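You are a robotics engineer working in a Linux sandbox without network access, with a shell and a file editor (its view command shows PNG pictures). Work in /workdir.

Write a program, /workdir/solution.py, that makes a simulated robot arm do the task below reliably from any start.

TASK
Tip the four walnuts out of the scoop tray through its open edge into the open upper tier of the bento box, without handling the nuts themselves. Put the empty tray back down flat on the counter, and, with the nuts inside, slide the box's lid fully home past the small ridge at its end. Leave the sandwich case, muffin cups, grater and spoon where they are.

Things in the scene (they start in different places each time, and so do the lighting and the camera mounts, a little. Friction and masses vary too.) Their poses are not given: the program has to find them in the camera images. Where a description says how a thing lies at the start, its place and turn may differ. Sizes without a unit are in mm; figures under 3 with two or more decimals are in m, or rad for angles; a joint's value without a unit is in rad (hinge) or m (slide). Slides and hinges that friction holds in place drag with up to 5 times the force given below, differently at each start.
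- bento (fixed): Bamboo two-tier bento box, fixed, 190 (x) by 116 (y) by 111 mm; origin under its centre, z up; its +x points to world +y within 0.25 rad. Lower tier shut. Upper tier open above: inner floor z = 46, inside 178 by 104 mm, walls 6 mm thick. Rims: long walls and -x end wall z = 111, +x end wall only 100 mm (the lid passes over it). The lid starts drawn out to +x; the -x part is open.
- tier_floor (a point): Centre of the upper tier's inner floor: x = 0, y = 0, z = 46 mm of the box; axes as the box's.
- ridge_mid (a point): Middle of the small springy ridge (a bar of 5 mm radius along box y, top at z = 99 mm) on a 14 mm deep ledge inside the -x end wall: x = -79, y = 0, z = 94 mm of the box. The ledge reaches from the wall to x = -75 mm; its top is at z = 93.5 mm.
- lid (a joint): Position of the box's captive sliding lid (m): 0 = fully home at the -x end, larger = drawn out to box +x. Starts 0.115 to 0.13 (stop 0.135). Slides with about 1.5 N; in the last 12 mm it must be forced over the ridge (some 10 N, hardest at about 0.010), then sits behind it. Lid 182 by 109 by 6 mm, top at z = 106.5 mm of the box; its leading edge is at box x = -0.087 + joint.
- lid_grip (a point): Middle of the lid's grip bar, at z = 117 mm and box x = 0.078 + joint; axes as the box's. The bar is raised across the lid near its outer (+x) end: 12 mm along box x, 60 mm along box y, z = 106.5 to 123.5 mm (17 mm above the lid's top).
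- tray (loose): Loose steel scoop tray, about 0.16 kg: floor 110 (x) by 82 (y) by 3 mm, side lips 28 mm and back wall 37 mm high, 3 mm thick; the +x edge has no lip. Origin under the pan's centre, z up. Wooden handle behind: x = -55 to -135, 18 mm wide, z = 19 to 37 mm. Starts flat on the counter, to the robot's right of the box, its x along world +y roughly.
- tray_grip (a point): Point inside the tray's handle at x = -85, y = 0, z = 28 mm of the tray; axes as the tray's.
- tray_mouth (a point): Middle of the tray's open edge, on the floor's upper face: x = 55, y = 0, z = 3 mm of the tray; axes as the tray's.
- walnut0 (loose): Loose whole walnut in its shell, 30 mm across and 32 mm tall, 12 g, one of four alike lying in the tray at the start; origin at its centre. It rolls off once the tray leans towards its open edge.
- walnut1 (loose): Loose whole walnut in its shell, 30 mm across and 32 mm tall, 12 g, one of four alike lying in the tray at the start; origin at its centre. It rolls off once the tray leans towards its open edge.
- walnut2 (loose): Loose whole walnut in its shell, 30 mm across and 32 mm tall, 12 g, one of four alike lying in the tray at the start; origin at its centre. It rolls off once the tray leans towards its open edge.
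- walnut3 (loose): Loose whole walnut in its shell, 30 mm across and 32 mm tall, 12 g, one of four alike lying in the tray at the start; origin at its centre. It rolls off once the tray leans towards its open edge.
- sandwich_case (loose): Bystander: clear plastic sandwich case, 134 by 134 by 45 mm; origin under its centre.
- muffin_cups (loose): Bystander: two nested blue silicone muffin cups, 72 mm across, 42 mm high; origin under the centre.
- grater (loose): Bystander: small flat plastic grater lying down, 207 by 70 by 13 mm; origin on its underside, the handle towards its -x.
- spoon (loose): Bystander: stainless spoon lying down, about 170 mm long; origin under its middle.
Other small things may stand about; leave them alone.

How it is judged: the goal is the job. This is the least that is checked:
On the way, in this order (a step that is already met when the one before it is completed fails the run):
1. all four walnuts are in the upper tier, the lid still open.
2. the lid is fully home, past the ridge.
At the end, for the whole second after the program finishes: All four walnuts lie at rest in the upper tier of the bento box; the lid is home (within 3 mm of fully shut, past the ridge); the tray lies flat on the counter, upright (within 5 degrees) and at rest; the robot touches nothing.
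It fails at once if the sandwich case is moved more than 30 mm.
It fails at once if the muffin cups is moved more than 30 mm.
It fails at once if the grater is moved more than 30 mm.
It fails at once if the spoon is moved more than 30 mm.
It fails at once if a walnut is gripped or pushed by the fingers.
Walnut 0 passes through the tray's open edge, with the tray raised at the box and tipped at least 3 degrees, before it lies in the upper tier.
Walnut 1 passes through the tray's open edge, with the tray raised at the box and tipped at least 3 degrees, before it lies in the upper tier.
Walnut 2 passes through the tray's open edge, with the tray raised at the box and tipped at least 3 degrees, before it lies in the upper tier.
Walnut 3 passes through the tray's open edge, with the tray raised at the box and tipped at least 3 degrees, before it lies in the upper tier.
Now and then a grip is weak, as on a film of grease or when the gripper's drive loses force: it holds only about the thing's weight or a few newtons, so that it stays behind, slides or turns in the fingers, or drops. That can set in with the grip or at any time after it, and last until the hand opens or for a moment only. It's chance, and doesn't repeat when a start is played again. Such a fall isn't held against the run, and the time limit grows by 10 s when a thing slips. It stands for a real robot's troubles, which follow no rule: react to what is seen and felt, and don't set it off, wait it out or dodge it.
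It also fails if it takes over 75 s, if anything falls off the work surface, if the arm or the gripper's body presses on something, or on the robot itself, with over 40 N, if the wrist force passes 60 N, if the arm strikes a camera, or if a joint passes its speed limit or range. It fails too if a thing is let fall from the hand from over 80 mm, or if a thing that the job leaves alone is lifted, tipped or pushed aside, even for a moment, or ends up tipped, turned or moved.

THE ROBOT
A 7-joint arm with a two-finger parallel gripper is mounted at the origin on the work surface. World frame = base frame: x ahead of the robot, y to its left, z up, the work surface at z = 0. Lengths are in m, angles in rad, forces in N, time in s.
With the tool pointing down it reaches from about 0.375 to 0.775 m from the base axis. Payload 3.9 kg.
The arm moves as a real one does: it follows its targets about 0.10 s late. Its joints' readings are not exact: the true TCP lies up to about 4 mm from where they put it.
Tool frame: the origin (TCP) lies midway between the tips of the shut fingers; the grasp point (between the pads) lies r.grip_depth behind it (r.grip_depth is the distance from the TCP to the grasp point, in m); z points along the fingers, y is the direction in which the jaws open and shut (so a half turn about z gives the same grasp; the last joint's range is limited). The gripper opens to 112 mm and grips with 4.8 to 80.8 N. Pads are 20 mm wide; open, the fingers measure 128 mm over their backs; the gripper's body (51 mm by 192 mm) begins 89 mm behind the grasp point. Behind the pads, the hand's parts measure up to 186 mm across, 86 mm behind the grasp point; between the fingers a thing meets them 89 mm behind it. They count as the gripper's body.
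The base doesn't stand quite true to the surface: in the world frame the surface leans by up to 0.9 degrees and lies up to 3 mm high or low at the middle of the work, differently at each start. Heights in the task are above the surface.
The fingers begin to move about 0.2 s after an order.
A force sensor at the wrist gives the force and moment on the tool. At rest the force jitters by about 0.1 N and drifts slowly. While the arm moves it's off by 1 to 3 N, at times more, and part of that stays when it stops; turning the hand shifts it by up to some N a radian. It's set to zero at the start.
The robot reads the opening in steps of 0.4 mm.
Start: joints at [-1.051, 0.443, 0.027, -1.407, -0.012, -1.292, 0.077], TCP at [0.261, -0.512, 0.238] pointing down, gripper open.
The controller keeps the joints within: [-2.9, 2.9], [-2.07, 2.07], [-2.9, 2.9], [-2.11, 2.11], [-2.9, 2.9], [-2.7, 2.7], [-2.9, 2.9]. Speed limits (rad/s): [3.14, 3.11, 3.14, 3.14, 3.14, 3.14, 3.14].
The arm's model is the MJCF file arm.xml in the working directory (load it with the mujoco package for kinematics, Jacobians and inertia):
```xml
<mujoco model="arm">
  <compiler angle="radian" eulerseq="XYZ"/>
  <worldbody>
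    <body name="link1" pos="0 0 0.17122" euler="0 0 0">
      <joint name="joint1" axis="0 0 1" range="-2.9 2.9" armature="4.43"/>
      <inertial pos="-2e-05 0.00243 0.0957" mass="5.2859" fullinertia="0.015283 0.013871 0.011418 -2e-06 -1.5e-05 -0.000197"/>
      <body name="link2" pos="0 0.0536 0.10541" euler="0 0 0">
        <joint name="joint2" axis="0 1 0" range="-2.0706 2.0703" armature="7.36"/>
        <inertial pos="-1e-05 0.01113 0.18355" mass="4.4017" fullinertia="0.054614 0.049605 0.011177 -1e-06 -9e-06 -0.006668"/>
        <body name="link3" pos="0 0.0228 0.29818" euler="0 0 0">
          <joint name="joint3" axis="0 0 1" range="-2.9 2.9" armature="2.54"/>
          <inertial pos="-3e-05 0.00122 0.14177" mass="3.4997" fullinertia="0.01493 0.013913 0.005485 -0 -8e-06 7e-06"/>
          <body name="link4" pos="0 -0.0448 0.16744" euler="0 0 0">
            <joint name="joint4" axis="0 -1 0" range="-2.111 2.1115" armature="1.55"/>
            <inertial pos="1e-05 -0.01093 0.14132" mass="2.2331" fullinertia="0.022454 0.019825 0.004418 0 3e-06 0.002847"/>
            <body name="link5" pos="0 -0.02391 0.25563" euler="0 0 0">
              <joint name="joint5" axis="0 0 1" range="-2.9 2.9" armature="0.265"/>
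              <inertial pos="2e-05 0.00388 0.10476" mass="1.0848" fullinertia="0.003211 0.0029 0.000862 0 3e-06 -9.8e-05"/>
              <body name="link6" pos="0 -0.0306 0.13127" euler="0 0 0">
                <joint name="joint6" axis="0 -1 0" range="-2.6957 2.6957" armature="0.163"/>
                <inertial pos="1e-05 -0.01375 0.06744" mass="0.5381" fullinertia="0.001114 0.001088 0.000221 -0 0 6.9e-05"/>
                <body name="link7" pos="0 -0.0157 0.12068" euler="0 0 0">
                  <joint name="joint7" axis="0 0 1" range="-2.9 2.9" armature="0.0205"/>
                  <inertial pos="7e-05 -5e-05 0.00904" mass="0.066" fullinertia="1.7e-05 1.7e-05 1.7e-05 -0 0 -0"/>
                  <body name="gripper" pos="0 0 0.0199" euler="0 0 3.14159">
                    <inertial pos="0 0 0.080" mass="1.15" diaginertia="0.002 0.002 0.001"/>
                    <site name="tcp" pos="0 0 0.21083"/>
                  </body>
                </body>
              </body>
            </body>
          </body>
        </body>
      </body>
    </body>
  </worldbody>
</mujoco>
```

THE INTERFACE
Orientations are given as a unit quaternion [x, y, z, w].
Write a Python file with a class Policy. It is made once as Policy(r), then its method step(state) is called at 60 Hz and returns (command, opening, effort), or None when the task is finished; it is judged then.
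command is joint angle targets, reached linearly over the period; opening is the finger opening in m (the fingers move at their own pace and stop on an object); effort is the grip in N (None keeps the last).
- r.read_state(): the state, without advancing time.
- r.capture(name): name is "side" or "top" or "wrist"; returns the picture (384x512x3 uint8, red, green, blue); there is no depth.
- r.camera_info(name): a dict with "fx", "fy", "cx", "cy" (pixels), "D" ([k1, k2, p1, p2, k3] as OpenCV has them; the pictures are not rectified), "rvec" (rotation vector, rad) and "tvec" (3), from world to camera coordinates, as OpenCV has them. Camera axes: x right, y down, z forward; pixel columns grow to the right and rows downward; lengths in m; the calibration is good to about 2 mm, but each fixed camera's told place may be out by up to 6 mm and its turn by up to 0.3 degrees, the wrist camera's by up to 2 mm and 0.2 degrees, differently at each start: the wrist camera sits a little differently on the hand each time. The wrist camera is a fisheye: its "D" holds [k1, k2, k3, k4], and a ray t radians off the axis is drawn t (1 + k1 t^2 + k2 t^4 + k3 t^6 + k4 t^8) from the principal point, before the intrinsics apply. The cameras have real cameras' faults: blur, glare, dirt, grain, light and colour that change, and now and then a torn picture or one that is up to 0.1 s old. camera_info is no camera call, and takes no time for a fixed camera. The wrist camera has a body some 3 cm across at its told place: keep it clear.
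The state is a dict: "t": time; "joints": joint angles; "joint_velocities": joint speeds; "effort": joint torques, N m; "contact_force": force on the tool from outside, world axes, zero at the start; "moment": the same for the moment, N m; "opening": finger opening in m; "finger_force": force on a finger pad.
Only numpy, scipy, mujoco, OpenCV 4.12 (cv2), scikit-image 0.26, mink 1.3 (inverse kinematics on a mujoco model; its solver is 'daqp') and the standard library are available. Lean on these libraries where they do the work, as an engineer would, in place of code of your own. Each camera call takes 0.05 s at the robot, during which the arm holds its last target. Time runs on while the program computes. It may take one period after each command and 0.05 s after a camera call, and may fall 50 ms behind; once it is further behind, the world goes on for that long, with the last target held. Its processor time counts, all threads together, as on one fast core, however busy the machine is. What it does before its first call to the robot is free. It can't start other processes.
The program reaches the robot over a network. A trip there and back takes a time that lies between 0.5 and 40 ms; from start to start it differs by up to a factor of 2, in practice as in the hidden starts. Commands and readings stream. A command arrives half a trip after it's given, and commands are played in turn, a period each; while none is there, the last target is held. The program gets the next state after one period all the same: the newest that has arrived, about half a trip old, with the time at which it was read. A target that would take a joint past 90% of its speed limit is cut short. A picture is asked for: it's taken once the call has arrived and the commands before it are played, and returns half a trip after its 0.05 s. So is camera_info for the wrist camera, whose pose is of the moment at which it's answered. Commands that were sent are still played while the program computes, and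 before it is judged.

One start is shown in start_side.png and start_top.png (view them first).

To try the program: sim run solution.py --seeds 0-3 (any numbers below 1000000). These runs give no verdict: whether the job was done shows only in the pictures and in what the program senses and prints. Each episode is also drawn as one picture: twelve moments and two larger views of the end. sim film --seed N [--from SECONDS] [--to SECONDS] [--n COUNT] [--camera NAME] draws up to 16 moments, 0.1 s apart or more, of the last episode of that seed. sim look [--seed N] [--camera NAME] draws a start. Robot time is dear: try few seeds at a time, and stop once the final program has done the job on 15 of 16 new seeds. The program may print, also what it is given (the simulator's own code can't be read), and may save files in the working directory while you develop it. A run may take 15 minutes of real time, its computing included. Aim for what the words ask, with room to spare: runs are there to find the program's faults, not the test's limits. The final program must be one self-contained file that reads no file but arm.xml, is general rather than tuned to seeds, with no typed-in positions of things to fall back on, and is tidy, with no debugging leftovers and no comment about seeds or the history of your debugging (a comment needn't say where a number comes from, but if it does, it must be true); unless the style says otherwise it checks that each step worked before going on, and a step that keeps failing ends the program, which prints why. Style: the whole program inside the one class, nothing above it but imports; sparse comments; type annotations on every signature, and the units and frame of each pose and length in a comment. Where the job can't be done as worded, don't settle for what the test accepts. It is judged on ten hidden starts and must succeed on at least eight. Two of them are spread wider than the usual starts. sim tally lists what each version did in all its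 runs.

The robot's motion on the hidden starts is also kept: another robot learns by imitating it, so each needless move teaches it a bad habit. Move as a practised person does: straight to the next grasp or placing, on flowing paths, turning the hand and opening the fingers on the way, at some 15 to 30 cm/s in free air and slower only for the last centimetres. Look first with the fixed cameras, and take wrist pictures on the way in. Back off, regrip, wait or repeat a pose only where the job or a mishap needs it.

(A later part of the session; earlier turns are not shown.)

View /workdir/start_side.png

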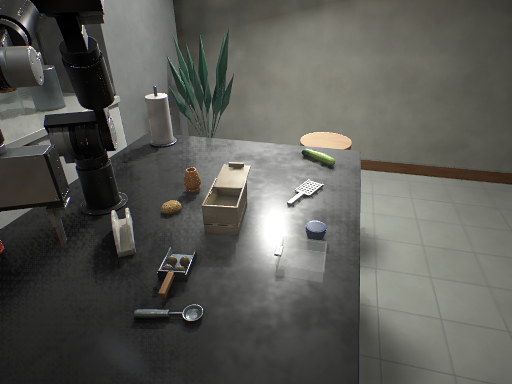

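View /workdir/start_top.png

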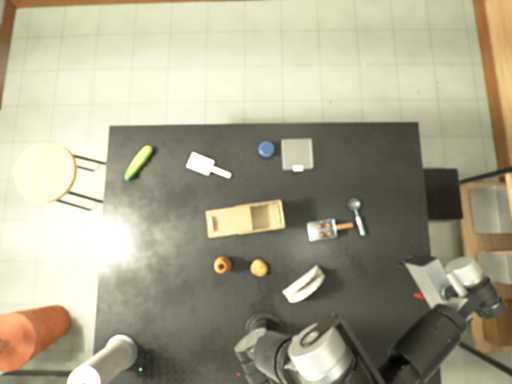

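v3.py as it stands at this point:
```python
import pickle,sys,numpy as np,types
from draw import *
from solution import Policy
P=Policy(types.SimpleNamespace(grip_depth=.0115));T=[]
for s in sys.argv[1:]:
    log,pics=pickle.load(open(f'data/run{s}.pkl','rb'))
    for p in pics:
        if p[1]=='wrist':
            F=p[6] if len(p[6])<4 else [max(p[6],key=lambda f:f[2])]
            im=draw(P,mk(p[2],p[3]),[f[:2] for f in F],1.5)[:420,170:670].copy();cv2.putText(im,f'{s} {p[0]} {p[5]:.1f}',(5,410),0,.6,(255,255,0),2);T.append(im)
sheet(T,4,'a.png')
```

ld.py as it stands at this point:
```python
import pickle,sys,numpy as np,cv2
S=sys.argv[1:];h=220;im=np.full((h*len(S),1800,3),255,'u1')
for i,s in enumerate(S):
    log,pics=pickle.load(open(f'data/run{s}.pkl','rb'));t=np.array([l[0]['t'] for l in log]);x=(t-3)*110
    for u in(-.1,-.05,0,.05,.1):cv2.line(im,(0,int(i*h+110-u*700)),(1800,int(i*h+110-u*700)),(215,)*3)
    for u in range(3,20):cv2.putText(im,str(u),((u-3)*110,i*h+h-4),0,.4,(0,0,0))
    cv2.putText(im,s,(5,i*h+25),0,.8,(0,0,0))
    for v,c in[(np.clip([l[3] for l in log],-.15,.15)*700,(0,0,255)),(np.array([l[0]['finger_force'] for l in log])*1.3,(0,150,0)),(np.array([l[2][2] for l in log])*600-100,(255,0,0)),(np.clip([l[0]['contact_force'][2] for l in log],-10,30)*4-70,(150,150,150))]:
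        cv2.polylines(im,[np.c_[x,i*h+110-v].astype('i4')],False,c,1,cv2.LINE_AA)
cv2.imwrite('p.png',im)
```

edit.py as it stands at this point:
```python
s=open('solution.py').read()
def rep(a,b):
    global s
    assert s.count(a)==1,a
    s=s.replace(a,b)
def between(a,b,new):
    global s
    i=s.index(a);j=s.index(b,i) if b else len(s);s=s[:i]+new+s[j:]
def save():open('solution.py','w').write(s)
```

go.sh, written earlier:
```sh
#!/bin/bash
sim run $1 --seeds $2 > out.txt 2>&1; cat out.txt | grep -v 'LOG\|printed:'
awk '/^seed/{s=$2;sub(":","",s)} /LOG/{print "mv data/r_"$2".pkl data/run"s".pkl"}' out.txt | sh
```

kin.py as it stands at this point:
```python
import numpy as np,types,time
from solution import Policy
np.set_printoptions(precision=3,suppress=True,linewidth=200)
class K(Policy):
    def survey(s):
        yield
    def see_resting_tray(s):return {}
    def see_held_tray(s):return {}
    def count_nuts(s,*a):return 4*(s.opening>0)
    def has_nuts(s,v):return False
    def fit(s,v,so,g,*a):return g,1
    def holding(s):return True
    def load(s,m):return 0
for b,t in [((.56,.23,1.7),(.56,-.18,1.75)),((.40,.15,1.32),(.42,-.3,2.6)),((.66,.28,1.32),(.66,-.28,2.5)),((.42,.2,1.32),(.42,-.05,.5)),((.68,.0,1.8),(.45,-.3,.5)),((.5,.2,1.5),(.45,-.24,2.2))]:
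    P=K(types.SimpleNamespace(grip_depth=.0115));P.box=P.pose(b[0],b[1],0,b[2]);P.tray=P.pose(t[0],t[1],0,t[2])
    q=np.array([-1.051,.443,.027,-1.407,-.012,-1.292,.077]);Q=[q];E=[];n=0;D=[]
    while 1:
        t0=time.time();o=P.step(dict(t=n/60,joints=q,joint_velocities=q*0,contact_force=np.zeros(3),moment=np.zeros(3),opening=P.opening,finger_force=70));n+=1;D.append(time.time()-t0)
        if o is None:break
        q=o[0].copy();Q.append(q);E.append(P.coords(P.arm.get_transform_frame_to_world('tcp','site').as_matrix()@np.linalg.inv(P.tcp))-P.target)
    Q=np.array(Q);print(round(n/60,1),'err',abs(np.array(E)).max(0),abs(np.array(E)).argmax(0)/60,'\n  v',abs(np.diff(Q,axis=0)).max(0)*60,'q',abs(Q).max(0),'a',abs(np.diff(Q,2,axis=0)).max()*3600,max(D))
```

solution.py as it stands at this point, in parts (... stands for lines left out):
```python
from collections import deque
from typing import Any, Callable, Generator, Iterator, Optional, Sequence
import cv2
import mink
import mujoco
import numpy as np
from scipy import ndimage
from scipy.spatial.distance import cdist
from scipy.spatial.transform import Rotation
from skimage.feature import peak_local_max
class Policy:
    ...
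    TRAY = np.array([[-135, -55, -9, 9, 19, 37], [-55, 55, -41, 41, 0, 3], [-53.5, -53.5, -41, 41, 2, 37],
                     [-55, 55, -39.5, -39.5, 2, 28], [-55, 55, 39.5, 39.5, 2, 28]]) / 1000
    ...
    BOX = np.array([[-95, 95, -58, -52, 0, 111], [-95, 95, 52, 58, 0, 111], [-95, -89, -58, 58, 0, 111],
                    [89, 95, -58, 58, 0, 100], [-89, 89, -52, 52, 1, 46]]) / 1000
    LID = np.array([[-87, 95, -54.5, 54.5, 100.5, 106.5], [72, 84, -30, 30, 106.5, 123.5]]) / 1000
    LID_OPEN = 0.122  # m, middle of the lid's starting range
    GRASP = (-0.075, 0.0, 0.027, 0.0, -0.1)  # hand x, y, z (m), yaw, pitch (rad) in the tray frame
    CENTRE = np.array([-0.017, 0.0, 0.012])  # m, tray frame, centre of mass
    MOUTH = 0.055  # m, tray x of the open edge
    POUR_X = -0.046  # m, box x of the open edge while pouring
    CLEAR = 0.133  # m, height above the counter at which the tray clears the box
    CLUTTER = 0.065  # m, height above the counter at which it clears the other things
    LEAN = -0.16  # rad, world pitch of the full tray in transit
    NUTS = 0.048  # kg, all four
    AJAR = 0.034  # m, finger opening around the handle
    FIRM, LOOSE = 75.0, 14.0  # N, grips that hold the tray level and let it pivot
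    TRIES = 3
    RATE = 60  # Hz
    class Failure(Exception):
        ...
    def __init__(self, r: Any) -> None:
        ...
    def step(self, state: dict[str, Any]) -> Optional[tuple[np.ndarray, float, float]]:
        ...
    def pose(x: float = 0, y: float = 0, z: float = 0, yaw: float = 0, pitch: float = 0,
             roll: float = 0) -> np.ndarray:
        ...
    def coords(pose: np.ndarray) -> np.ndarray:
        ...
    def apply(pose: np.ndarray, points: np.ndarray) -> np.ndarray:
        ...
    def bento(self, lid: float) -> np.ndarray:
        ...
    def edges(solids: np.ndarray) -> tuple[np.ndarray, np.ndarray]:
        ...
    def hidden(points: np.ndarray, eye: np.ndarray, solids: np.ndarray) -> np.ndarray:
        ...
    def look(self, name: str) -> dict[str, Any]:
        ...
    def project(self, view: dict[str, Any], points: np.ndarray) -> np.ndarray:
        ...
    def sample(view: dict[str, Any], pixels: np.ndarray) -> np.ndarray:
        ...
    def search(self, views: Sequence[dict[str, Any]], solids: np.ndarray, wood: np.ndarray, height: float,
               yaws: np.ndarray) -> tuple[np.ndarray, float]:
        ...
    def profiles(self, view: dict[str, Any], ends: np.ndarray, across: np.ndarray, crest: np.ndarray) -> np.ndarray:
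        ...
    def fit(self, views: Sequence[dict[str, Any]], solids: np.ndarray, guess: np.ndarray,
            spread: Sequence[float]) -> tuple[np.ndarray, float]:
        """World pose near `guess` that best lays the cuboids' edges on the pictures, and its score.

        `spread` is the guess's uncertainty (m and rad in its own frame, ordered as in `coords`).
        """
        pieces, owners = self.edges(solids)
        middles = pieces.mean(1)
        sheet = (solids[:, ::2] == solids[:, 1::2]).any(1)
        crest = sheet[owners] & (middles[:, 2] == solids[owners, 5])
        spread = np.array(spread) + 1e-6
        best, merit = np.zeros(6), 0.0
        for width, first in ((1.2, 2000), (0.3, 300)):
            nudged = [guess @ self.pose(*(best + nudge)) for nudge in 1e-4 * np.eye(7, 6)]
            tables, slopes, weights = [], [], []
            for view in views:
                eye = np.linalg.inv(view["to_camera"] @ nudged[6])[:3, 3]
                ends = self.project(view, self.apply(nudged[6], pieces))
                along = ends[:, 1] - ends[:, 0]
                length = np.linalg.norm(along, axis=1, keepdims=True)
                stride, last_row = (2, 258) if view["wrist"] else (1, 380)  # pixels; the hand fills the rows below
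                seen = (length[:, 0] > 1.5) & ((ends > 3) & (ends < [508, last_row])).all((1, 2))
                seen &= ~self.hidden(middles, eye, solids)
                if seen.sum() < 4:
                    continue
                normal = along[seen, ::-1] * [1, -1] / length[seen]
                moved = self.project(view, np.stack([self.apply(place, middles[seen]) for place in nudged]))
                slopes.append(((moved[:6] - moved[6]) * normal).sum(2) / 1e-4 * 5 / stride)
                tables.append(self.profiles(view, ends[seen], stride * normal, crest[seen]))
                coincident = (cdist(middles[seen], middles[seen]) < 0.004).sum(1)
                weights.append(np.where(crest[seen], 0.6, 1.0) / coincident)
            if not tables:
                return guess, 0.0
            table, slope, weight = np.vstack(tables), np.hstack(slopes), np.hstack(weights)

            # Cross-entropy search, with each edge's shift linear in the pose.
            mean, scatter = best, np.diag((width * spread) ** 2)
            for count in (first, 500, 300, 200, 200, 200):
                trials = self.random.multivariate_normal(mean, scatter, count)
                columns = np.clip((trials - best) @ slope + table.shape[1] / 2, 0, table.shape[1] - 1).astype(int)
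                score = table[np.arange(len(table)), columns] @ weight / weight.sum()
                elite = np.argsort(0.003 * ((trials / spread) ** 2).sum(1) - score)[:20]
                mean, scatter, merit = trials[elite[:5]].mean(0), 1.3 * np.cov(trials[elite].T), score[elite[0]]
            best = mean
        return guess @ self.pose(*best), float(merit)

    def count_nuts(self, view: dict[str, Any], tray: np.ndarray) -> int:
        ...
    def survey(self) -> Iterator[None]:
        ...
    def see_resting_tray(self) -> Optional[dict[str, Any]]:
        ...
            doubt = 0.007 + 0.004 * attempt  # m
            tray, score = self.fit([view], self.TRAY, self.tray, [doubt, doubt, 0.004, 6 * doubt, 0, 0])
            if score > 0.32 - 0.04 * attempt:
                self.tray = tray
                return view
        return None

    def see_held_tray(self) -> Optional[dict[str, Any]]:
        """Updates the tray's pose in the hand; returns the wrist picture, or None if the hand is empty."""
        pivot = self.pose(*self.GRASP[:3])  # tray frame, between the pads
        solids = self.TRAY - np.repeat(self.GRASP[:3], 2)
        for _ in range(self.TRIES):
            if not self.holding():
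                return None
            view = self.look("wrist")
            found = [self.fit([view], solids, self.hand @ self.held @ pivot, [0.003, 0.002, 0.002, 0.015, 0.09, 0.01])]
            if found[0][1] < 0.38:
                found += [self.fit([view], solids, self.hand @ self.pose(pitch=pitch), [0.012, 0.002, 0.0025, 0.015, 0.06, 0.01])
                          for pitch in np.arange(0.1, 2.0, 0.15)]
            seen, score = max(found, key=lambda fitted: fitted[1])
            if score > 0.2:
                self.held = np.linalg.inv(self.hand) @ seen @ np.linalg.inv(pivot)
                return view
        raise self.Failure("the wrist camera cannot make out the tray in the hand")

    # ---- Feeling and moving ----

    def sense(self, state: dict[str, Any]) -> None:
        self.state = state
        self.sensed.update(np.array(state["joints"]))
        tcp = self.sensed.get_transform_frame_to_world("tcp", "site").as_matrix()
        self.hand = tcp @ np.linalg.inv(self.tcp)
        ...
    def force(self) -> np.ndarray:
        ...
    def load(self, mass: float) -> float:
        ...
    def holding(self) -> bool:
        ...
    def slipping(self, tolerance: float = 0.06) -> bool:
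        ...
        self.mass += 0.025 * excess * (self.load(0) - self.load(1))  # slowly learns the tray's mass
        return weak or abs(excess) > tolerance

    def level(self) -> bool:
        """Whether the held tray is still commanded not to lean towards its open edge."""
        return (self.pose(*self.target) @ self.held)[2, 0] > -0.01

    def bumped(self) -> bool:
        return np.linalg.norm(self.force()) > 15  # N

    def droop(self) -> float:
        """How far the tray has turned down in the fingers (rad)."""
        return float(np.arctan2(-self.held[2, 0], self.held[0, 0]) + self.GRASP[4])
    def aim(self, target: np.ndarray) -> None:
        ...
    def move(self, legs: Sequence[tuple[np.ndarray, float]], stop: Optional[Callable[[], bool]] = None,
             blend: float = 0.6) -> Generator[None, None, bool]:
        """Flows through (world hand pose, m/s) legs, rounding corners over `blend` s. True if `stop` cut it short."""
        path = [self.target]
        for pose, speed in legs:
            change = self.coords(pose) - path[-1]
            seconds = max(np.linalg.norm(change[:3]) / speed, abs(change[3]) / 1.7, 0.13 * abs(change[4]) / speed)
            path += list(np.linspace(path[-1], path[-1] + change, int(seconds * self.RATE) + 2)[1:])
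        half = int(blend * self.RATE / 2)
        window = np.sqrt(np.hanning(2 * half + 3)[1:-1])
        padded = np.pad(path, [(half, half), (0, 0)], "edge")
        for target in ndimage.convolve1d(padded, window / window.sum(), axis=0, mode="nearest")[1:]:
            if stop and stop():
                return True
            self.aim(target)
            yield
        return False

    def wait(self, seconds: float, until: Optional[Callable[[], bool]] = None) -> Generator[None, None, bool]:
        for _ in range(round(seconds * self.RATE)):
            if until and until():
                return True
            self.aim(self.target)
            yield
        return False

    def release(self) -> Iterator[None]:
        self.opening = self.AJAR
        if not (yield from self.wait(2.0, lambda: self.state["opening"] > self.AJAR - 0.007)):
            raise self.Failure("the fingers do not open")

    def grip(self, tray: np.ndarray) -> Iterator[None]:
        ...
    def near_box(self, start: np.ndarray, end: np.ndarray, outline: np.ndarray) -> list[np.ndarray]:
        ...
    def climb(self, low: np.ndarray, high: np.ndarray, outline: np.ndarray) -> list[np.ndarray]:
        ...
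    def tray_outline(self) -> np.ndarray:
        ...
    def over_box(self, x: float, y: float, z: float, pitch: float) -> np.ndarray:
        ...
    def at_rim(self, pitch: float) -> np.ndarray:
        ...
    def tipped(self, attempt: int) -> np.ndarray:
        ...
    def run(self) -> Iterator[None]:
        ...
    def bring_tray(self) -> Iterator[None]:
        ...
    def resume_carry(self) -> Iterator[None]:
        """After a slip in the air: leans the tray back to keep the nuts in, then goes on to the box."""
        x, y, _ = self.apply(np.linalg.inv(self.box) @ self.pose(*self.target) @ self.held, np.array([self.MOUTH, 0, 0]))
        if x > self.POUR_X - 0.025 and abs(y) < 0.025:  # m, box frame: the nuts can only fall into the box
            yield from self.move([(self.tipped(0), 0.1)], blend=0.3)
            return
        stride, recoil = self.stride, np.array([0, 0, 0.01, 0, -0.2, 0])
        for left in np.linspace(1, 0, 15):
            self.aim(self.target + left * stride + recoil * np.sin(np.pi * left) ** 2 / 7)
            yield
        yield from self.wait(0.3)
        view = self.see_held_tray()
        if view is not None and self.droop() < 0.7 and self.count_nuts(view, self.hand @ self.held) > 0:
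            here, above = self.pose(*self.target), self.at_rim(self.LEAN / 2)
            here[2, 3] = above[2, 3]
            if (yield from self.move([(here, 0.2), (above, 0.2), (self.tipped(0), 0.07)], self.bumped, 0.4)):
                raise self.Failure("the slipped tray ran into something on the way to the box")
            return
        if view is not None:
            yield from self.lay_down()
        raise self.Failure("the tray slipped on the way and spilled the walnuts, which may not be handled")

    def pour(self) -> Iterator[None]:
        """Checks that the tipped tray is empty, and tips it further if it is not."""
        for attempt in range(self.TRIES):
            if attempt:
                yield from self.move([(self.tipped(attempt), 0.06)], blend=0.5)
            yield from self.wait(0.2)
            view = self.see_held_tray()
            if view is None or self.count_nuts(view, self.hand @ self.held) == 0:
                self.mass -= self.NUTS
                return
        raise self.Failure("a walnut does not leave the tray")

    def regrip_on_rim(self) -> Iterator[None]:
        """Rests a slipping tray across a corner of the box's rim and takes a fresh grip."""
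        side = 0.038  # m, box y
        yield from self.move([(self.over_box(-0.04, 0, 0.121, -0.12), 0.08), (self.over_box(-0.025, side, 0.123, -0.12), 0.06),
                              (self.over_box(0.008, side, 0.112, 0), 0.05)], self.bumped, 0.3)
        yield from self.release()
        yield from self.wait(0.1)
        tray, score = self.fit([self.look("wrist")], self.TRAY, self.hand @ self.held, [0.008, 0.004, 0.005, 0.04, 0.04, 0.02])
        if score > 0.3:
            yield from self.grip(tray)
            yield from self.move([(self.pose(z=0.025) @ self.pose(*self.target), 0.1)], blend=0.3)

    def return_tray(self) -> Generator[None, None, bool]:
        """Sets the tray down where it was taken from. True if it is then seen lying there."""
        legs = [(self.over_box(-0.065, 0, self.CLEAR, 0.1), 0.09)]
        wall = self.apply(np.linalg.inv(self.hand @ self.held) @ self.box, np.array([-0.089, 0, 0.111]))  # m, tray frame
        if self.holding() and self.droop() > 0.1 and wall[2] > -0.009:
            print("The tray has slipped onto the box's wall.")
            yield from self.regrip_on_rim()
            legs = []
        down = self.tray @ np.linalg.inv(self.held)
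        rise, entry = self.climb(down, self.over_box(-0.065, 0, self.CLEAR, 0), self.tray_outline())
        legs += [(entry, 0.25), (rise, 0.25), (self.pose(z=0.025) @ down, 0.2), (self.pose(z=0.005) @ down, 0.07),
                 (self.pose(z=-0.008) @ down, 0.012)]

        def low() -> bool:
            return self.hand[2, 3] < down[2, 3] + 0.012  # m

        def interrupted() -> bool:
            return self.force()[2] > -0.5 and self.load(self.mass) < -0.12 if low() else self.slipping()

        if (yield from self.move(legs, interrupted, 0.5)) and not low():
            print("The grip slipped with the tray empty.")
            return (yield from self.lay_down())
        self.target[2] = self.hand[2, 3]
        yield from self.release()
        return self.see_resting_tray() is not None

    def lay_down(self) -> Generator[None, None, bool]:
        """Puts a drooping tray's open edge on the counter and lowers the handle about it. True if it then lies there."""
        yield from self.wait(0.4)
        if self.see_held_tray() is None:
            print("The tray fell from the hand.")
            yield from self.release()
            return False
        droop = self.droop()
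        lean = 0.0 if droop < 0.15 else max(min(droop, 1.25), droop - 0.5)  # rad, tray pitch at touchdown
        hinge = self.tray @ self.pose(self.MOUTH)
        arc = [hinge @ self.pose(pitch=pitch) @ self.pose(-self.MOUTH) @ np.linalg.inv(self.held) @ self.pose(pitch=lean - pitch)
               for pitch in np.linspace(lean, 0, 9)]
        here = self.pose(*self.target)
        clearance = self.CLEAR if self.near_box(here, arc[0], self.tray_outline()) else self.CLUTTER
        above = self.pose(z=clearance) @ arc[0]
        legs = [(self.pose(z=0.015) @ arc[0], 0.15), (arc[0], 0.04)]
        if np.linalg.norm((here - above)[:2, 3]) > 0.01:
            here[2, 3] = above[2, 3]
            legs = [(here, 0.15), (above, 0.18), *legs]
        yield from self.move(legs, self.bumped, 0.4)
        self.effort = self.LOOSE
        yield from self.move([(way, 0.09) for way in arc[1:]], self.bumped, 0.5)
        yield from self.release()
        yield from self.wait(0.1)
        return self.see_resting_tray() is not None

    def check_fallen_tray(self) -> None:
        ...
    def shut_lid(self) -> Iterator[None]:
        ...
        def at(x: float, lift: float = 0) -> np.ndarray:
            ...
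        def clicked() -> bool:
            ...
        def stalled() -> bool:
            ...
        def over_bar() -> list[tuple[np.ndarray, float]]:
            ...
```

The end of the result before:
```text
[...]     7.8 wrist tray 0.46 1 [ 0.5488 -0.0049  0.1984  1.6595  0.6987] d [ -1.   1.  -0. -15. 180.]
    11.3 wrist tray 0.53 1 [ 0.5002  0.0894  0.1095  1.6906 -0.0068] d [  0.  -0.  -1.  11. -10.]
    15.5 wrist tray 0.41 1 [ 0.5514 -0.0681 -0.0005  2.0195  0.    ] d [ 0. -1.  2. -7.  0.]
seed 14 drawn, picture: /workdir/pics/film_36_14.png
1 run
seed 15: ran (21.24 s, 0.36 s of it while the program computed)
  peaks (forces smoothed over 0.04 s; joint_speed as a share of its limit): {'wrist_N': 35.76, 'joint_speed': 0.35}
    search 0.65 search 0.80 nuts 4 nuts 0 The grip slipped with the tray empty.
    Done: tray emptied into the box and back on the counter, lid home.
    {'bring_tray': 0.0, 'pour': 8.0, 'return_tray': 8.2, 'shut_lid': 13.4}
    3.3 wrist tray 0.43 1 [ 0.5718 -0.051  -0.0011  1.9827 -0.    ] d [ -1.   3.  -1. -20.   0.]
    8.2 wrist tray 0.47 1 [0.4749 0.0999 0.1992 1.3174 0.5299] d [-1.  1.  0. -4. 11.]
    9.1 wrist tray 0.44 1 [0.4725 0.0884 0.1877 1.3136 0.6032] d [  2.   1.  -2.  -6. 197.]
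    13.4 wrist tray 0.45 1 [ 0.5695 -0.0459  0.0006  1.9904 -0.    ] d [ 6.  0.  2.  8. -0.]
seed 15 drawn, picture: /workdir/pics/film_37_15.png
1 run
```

```bash
cd /workdir; python v3.py 0 14 15; sim film --seed 14 --from 6.5 --to 13.5 --n 16 --camera side; python ld.py 0 14 15
```

View /workdir/a.png

View /workdir/p.png

```text
picture: /workdir/pics/part_1_14.png
```

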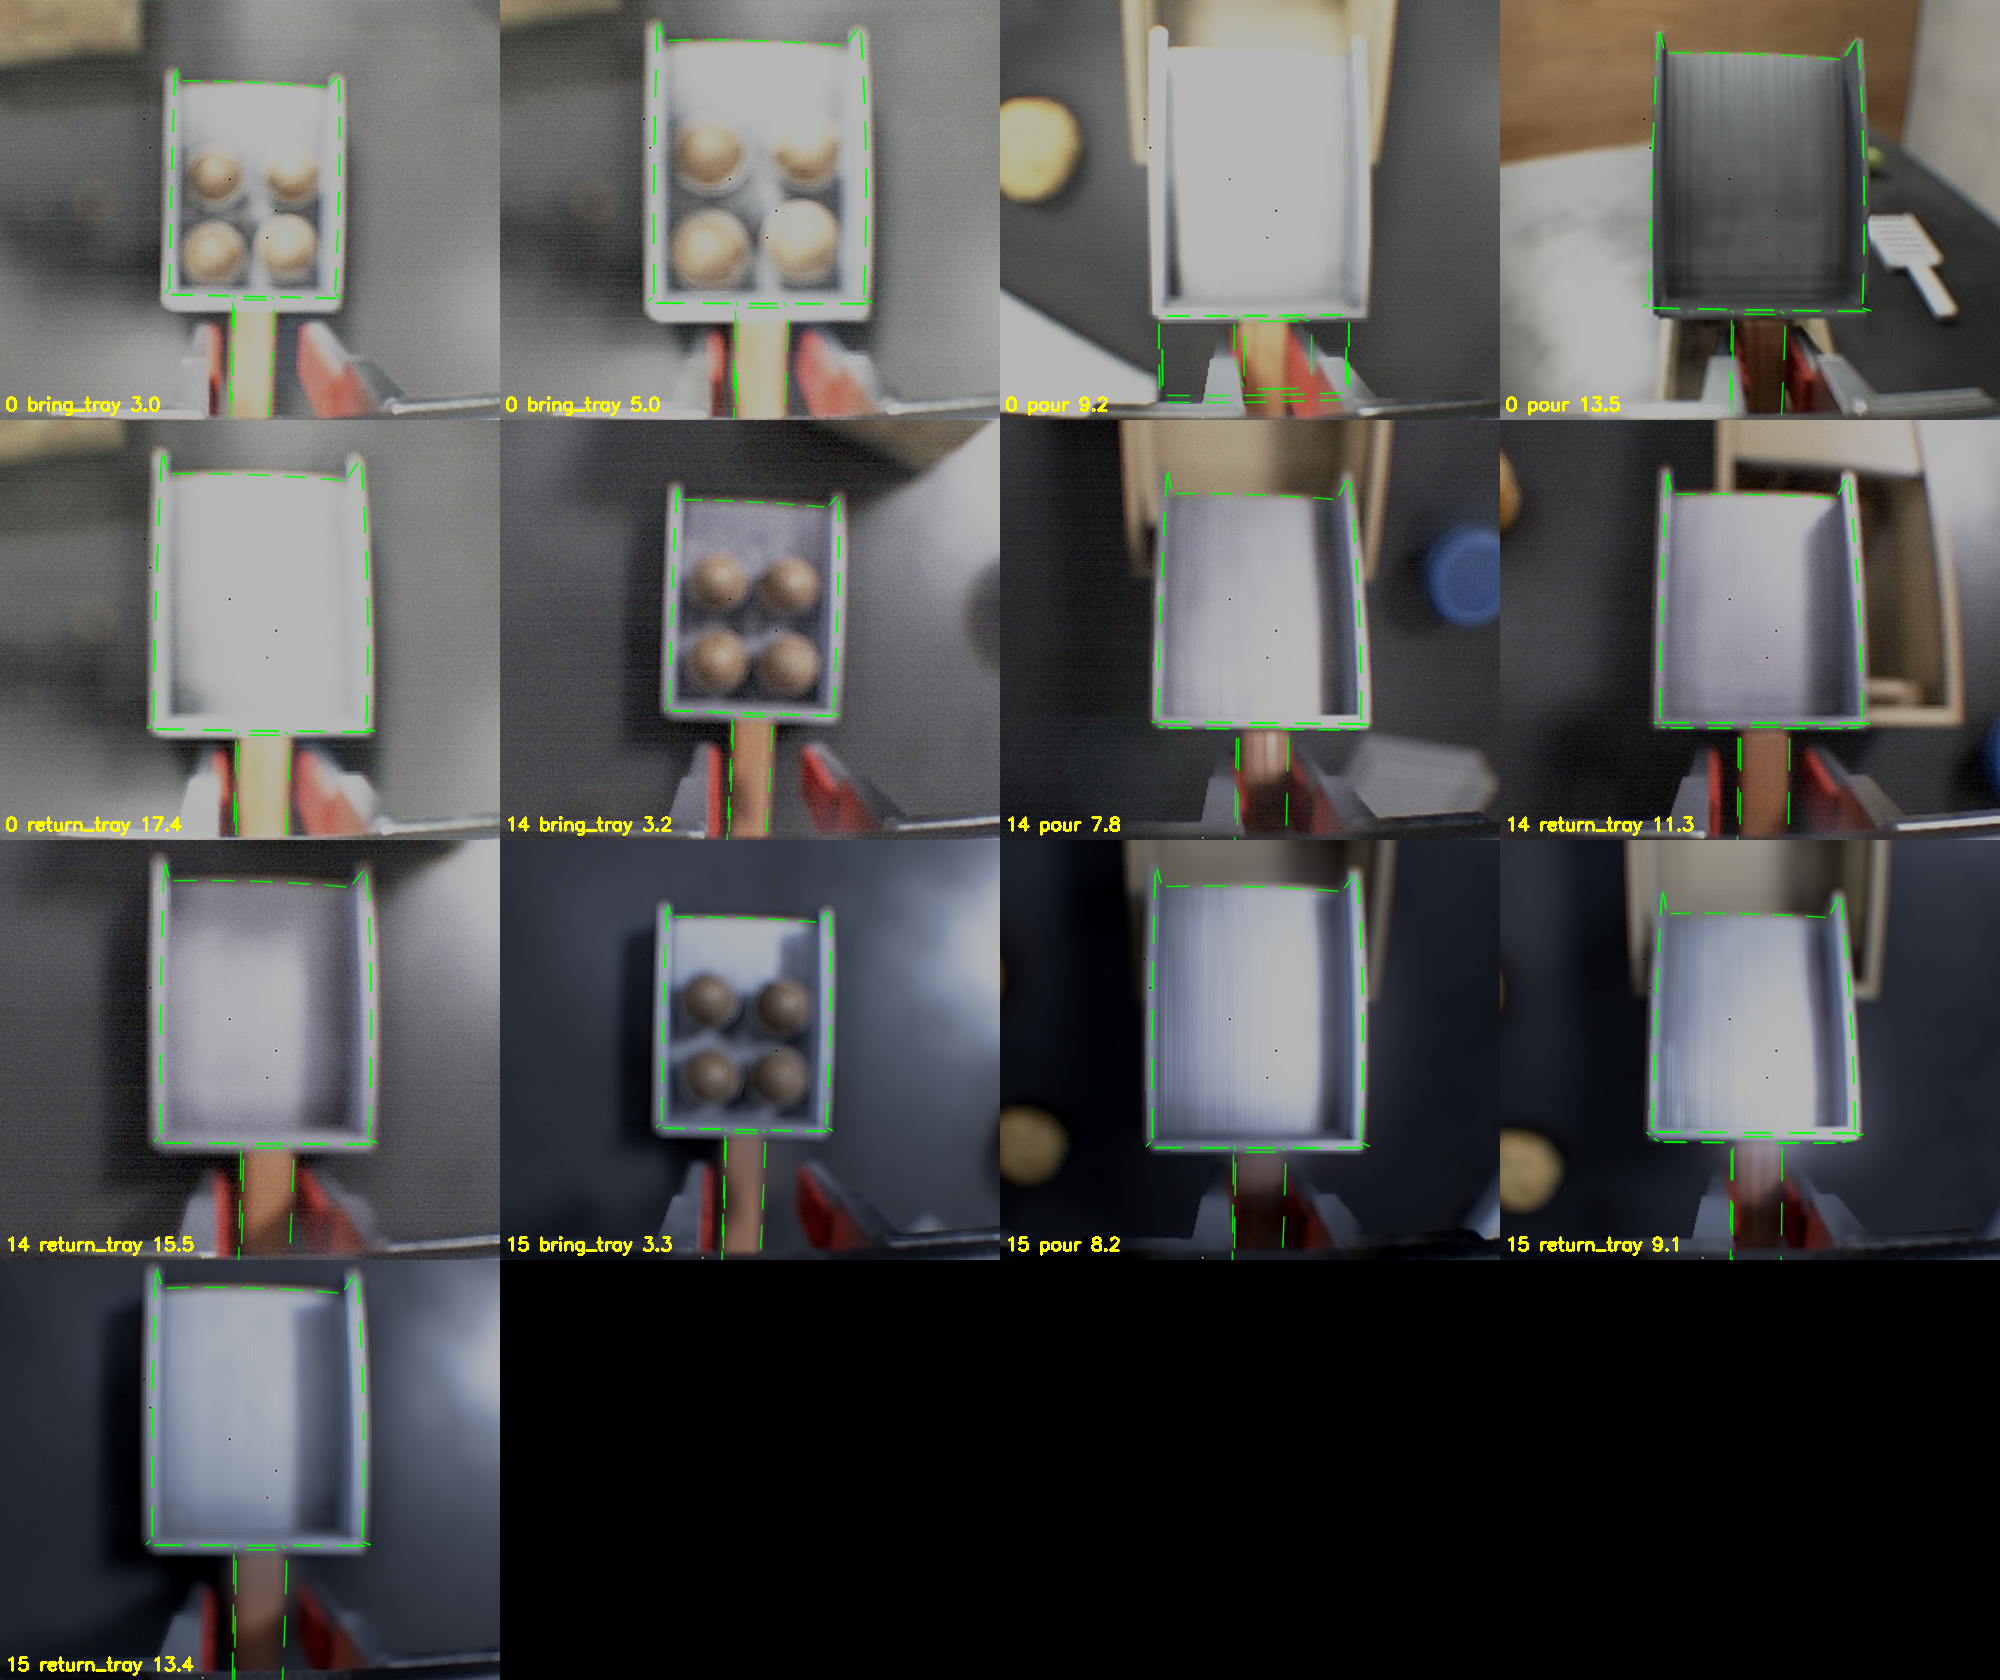

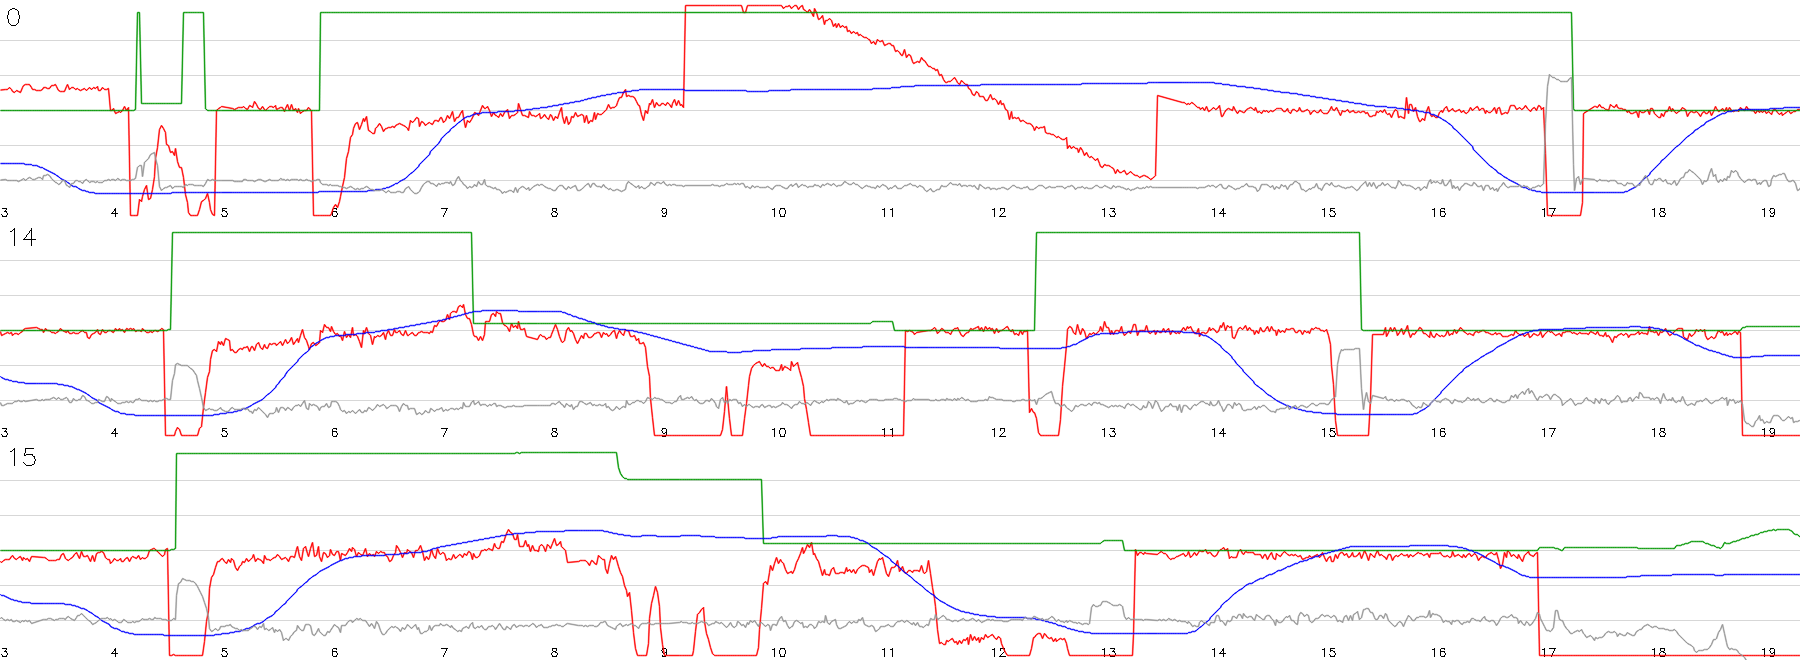

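```bash
cd /workdir; python - <<'E'
from edit import *
rep("columns] @ weight / weight.sum()","columns] @ weight / np.sqrt(20 * weight.sum())")
between("    def see_held_tray","    # ---- Feeling",'''    def see_held_tray(self, max_droop: float) -> Optional[dict[str, Any]]:
        """Notes how far the tray has turned in the hand, up to `max_droop` (rad).

        Returns the wrist picture, or None if the hand is empty.
        """
        pivot = self.pose(*self.GRASP[:3])  # tray frame, between the pads
        solids = self.TRAY - np.repeat(self.GRASP[:3], 2)
        for _ in range(self.TRIES):
            if not self.holding():
                return None
            view = self.look("wrist")
            unmoved = self.fit([view], solids, self.hand @ self.held @ pivot, [0.003, 0.002, 0.002, 0.015, 0.02, 0.01])[1]
            if unmoved > 0.42 and not self.slipping():
                return view
            guesses = [self.hand @ self.pose(pitch=droop - self.GRASP[4]) for droop in np.arange(0.15, max_droop, 0.13)]
            seen, score = max((self.fit([view], solids, guess, [0.01, 0.002, 0.0025, 0.015, 0.05, 0.01]) for guess in guesses),
                              key=lambda fitted: fitted[1])
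            if max(score, unmoved) > 0.15:
                if score > unmoved + 0.02:
                    self.held = np.linalg.inv(self.hand) @ seen @ np.linalg.inv(pivot)
                return view
        raise self.Failure("the wrist camera cannot make out the tray in the hand")

''')
rep("""        view = self.see_held_tray()
        if view is not None and self.droop()""","""        view = self.see_held_tray(self.HANGING)
        if view is not None and self.droop()""")
rep("""            view = self.see_held_tray()
""","""            view = self.see_held_tray(self.droop() + 0.45)  # the box's wall stops it there
""")
rep("    NUTS =","    HANGING = 1.6  # rad, the farthest the tray can turn down in the fingers\n    NUTS =")
between("    def return_tray","        down = self.tray @",'''    def return_tray(self) -> Generator[None, None, bool]:
        """Brings the tray back to where it was taken from. True if it is then seen lying there."""
        for _ in range(self.TRIES):
            if not self.holding():
                print("The tray fell from the hand.")
                yield from self.release()
                return False
            if self.on_wall():
                print("The tray has slipped onto the box's wall.")
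                yield from self.regrip_on_rim()
            elif self.droop() > 0.35 or self.state["finger_force"] < 0.75 * self.FIRM:
                break
            if (yield from self.set_down()):
                return self.see_resting_tray() is not None
            print("The grip slipped with the tray empty.")
            yield from self.wait(0.4)
            self.see_held_tray(self.HANGING)
            if self.hand[2, 3] < self.CLEAR and self.holding():
                break
        yield from self.lay_down()
        return self.see_resting_tray() is not None

    def set_down(self) -> Generator[None, None, bool]:
        """Carries the tray level to its place and lets go on contact. False if it slips on the way."""
        legs = [] if self.level() else [(self.over_box(-0.065, 0, self.CLEAR, 0.1), 0.09)]
''')
rep("""        legs = [] if self.level() else [(self.over_box(-0.065, 0, self.CLEAR, 0.1), 0.09)]
        down = self.tray @ np.linalg.inv(self.held)
        rise, entry = self.climb(down, self.over_box(-0.065, 0, self.CLEAR, 0), self.tray_outline())
        legs += [(entry, 0.25), (rise, 0.25), (self.pose(z=0.025) @ down, 0.2), (self.pose(z=0.005) @ down, 0.07),
                 (self.pose(z=-0.008) @ down, 0.012)]
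""","""        down = self.tray @ np.linalg.inv(self.held)
        x, y, _, yaw, pitch, _ = self.coords(self.pose(*self.target) @ self.held @ self.pose(self.MOUTH))
        clear = self.pose(x, y, self.box[2, 3] + self.CLEAR, yaw) @ self.pose(-self.MOUTH - 0.04 * pitch) @ np.linalg.inv(self.held)
        rise, entry = self.climb(down, clear, self.tray_outline())
        legs = [(clear, 0.1), (entry, 0.25), (rise, 0.25), (self.pose(z=0.025) @ down, 0.2),
                (self.pose(z=0.005) @ down, 0.07), (self.pose(z=-0.008) @ down, 0.012)]
""")
between("""            print("The grip slipped with the tray empty.")
            return (yield""","        droop = self.droop()",'''            return False
        self.target[2] = self.hand[2, 3]
        yield from self.release()
        return True

    def lay_down(self) -> Iterator[None]:
        """Puts a drooping tray's open edge on the counter, lowers the handle about it and lets go."""
''')
rep("""        yield from self.wait(0.1)
        return self.see_resting_tray() is not None
""","""        yield from self.wait(0.1)
""")
rep("    def bumped(",'''    def on_wall(self) -> bool:
        """Whether the tray has sunk in the fingers until its floor lies on the box's end wall."""
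        x, y, z = self.apply(np.linalg.inv(self.hand @ self.held) @ self.box, np.array([-0.089, 0, 0.111]))  # m, tray frame
        return self.droop() > 0.1 and abs(x) < self.MOUTH and abs(y) < 0.02 and abs(z) < 0.01

    def bumped(''')
save()
E
sed -i 's/def see_held_tray(s)/def see_held_tray(s,m)/' kin.py
cat > inj.sh <<'E'
#!/bin/bash
# seed, trigger expr, open steps, weak seconds after
cat solution.py devtail.py > inj$1.py; cat >> inj$1.py <<X
    def inject(s,o):
        t=s.state['t'];z=s.hand[2,3];dt=t-s.t0[s.ph]
        if not s.weak and s.state['finger_force']>60 and ($2):s.weak=t
        if s.weak>0 and o[1]>0:s.weak=-1
        if s.weak>0 and t-s.weak<$3:return o[0],$5,4.8
        if s.weak>0 and t-s.weak<$4:return o[0],.0179,4.8
        return o
X
./go.sh inj$1.py $1 | grep -v ' side '
E
./inj.sh 0 "s.ph=='return_tray' and dt>1.45" 0.15 99 0.01815;  ./inj.sh 16 "s.ph=='bring_tray' and z>.1" 0.1 0 0.01815; python v3.py 0 16; python ld.py 0 16
```

View /workdir/a.png

```text
seed 0: ran (22.33 s, 0.48 s of it while the program computed)
  peaks (forces smoothed over 0.04 s; joint_speed as a share of its limit): {'wrist_N': 36.45, 'joint_speed': 0.43}
    search 0.60 search 0.66 nuts 4 nuts 0 The grip slipped with the tray empty.
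    Done: tray emptied into the box and back on the counter, lid home.
    {'bring_tray': 0.0, 'pour': 7.3, 'return_tray': 7.5, 'shut_lid': 15.0}
    2.9 wrist tray 0.41 1 [ 0.5155 -0.0908  0.0012  1.2702  0.    ] d [ -3.  -1.   1. -25.   0.]
    7.5 wrist tray 0.38 4 [ 0.408  -0.0354  0.2056  1.3012  0.6689] d [-5. -1.  4. -5.  1.]
    9.4 wrist tray 0.42 13 [ 0.4491 -0.135   0.1597  1.2805  0.9527] d [-3.  1.  0. -5. 44.]
    15.0 wrist tray 0.41 1 [ 0.5166 -0.0882  0.0075  1.2706  0.    ] d [ 3. -0.  6.  0.  0.]
seed 0 drawn, picture: /workdir/pics/film_38_0.png
1 run
seed 16: ran (7.22 s, 0.46 s of it while the program computed)
  peaks (forces smoothed over 0.04 s; joint_speed as a share of its limit): {'wrist_N': 7.43, 'joint_speed': 0.42}
    search 0.78 search 0.69 nuts 4 The grip slipped with the tray full.
    Stopped: the tray slipped on the way and spilled the walnuts, which may not be handled
    {'bring_tray': 0.0}
    2.9 wrist tray 0.52 1 [ 0.4285 -0.2047  0.0014  1.3686  0.    ] d [ 0. -0.  1. -9.  0.]
seed 16 drawn, picture: /workdir/pics/film_39_16.png
1 run
```

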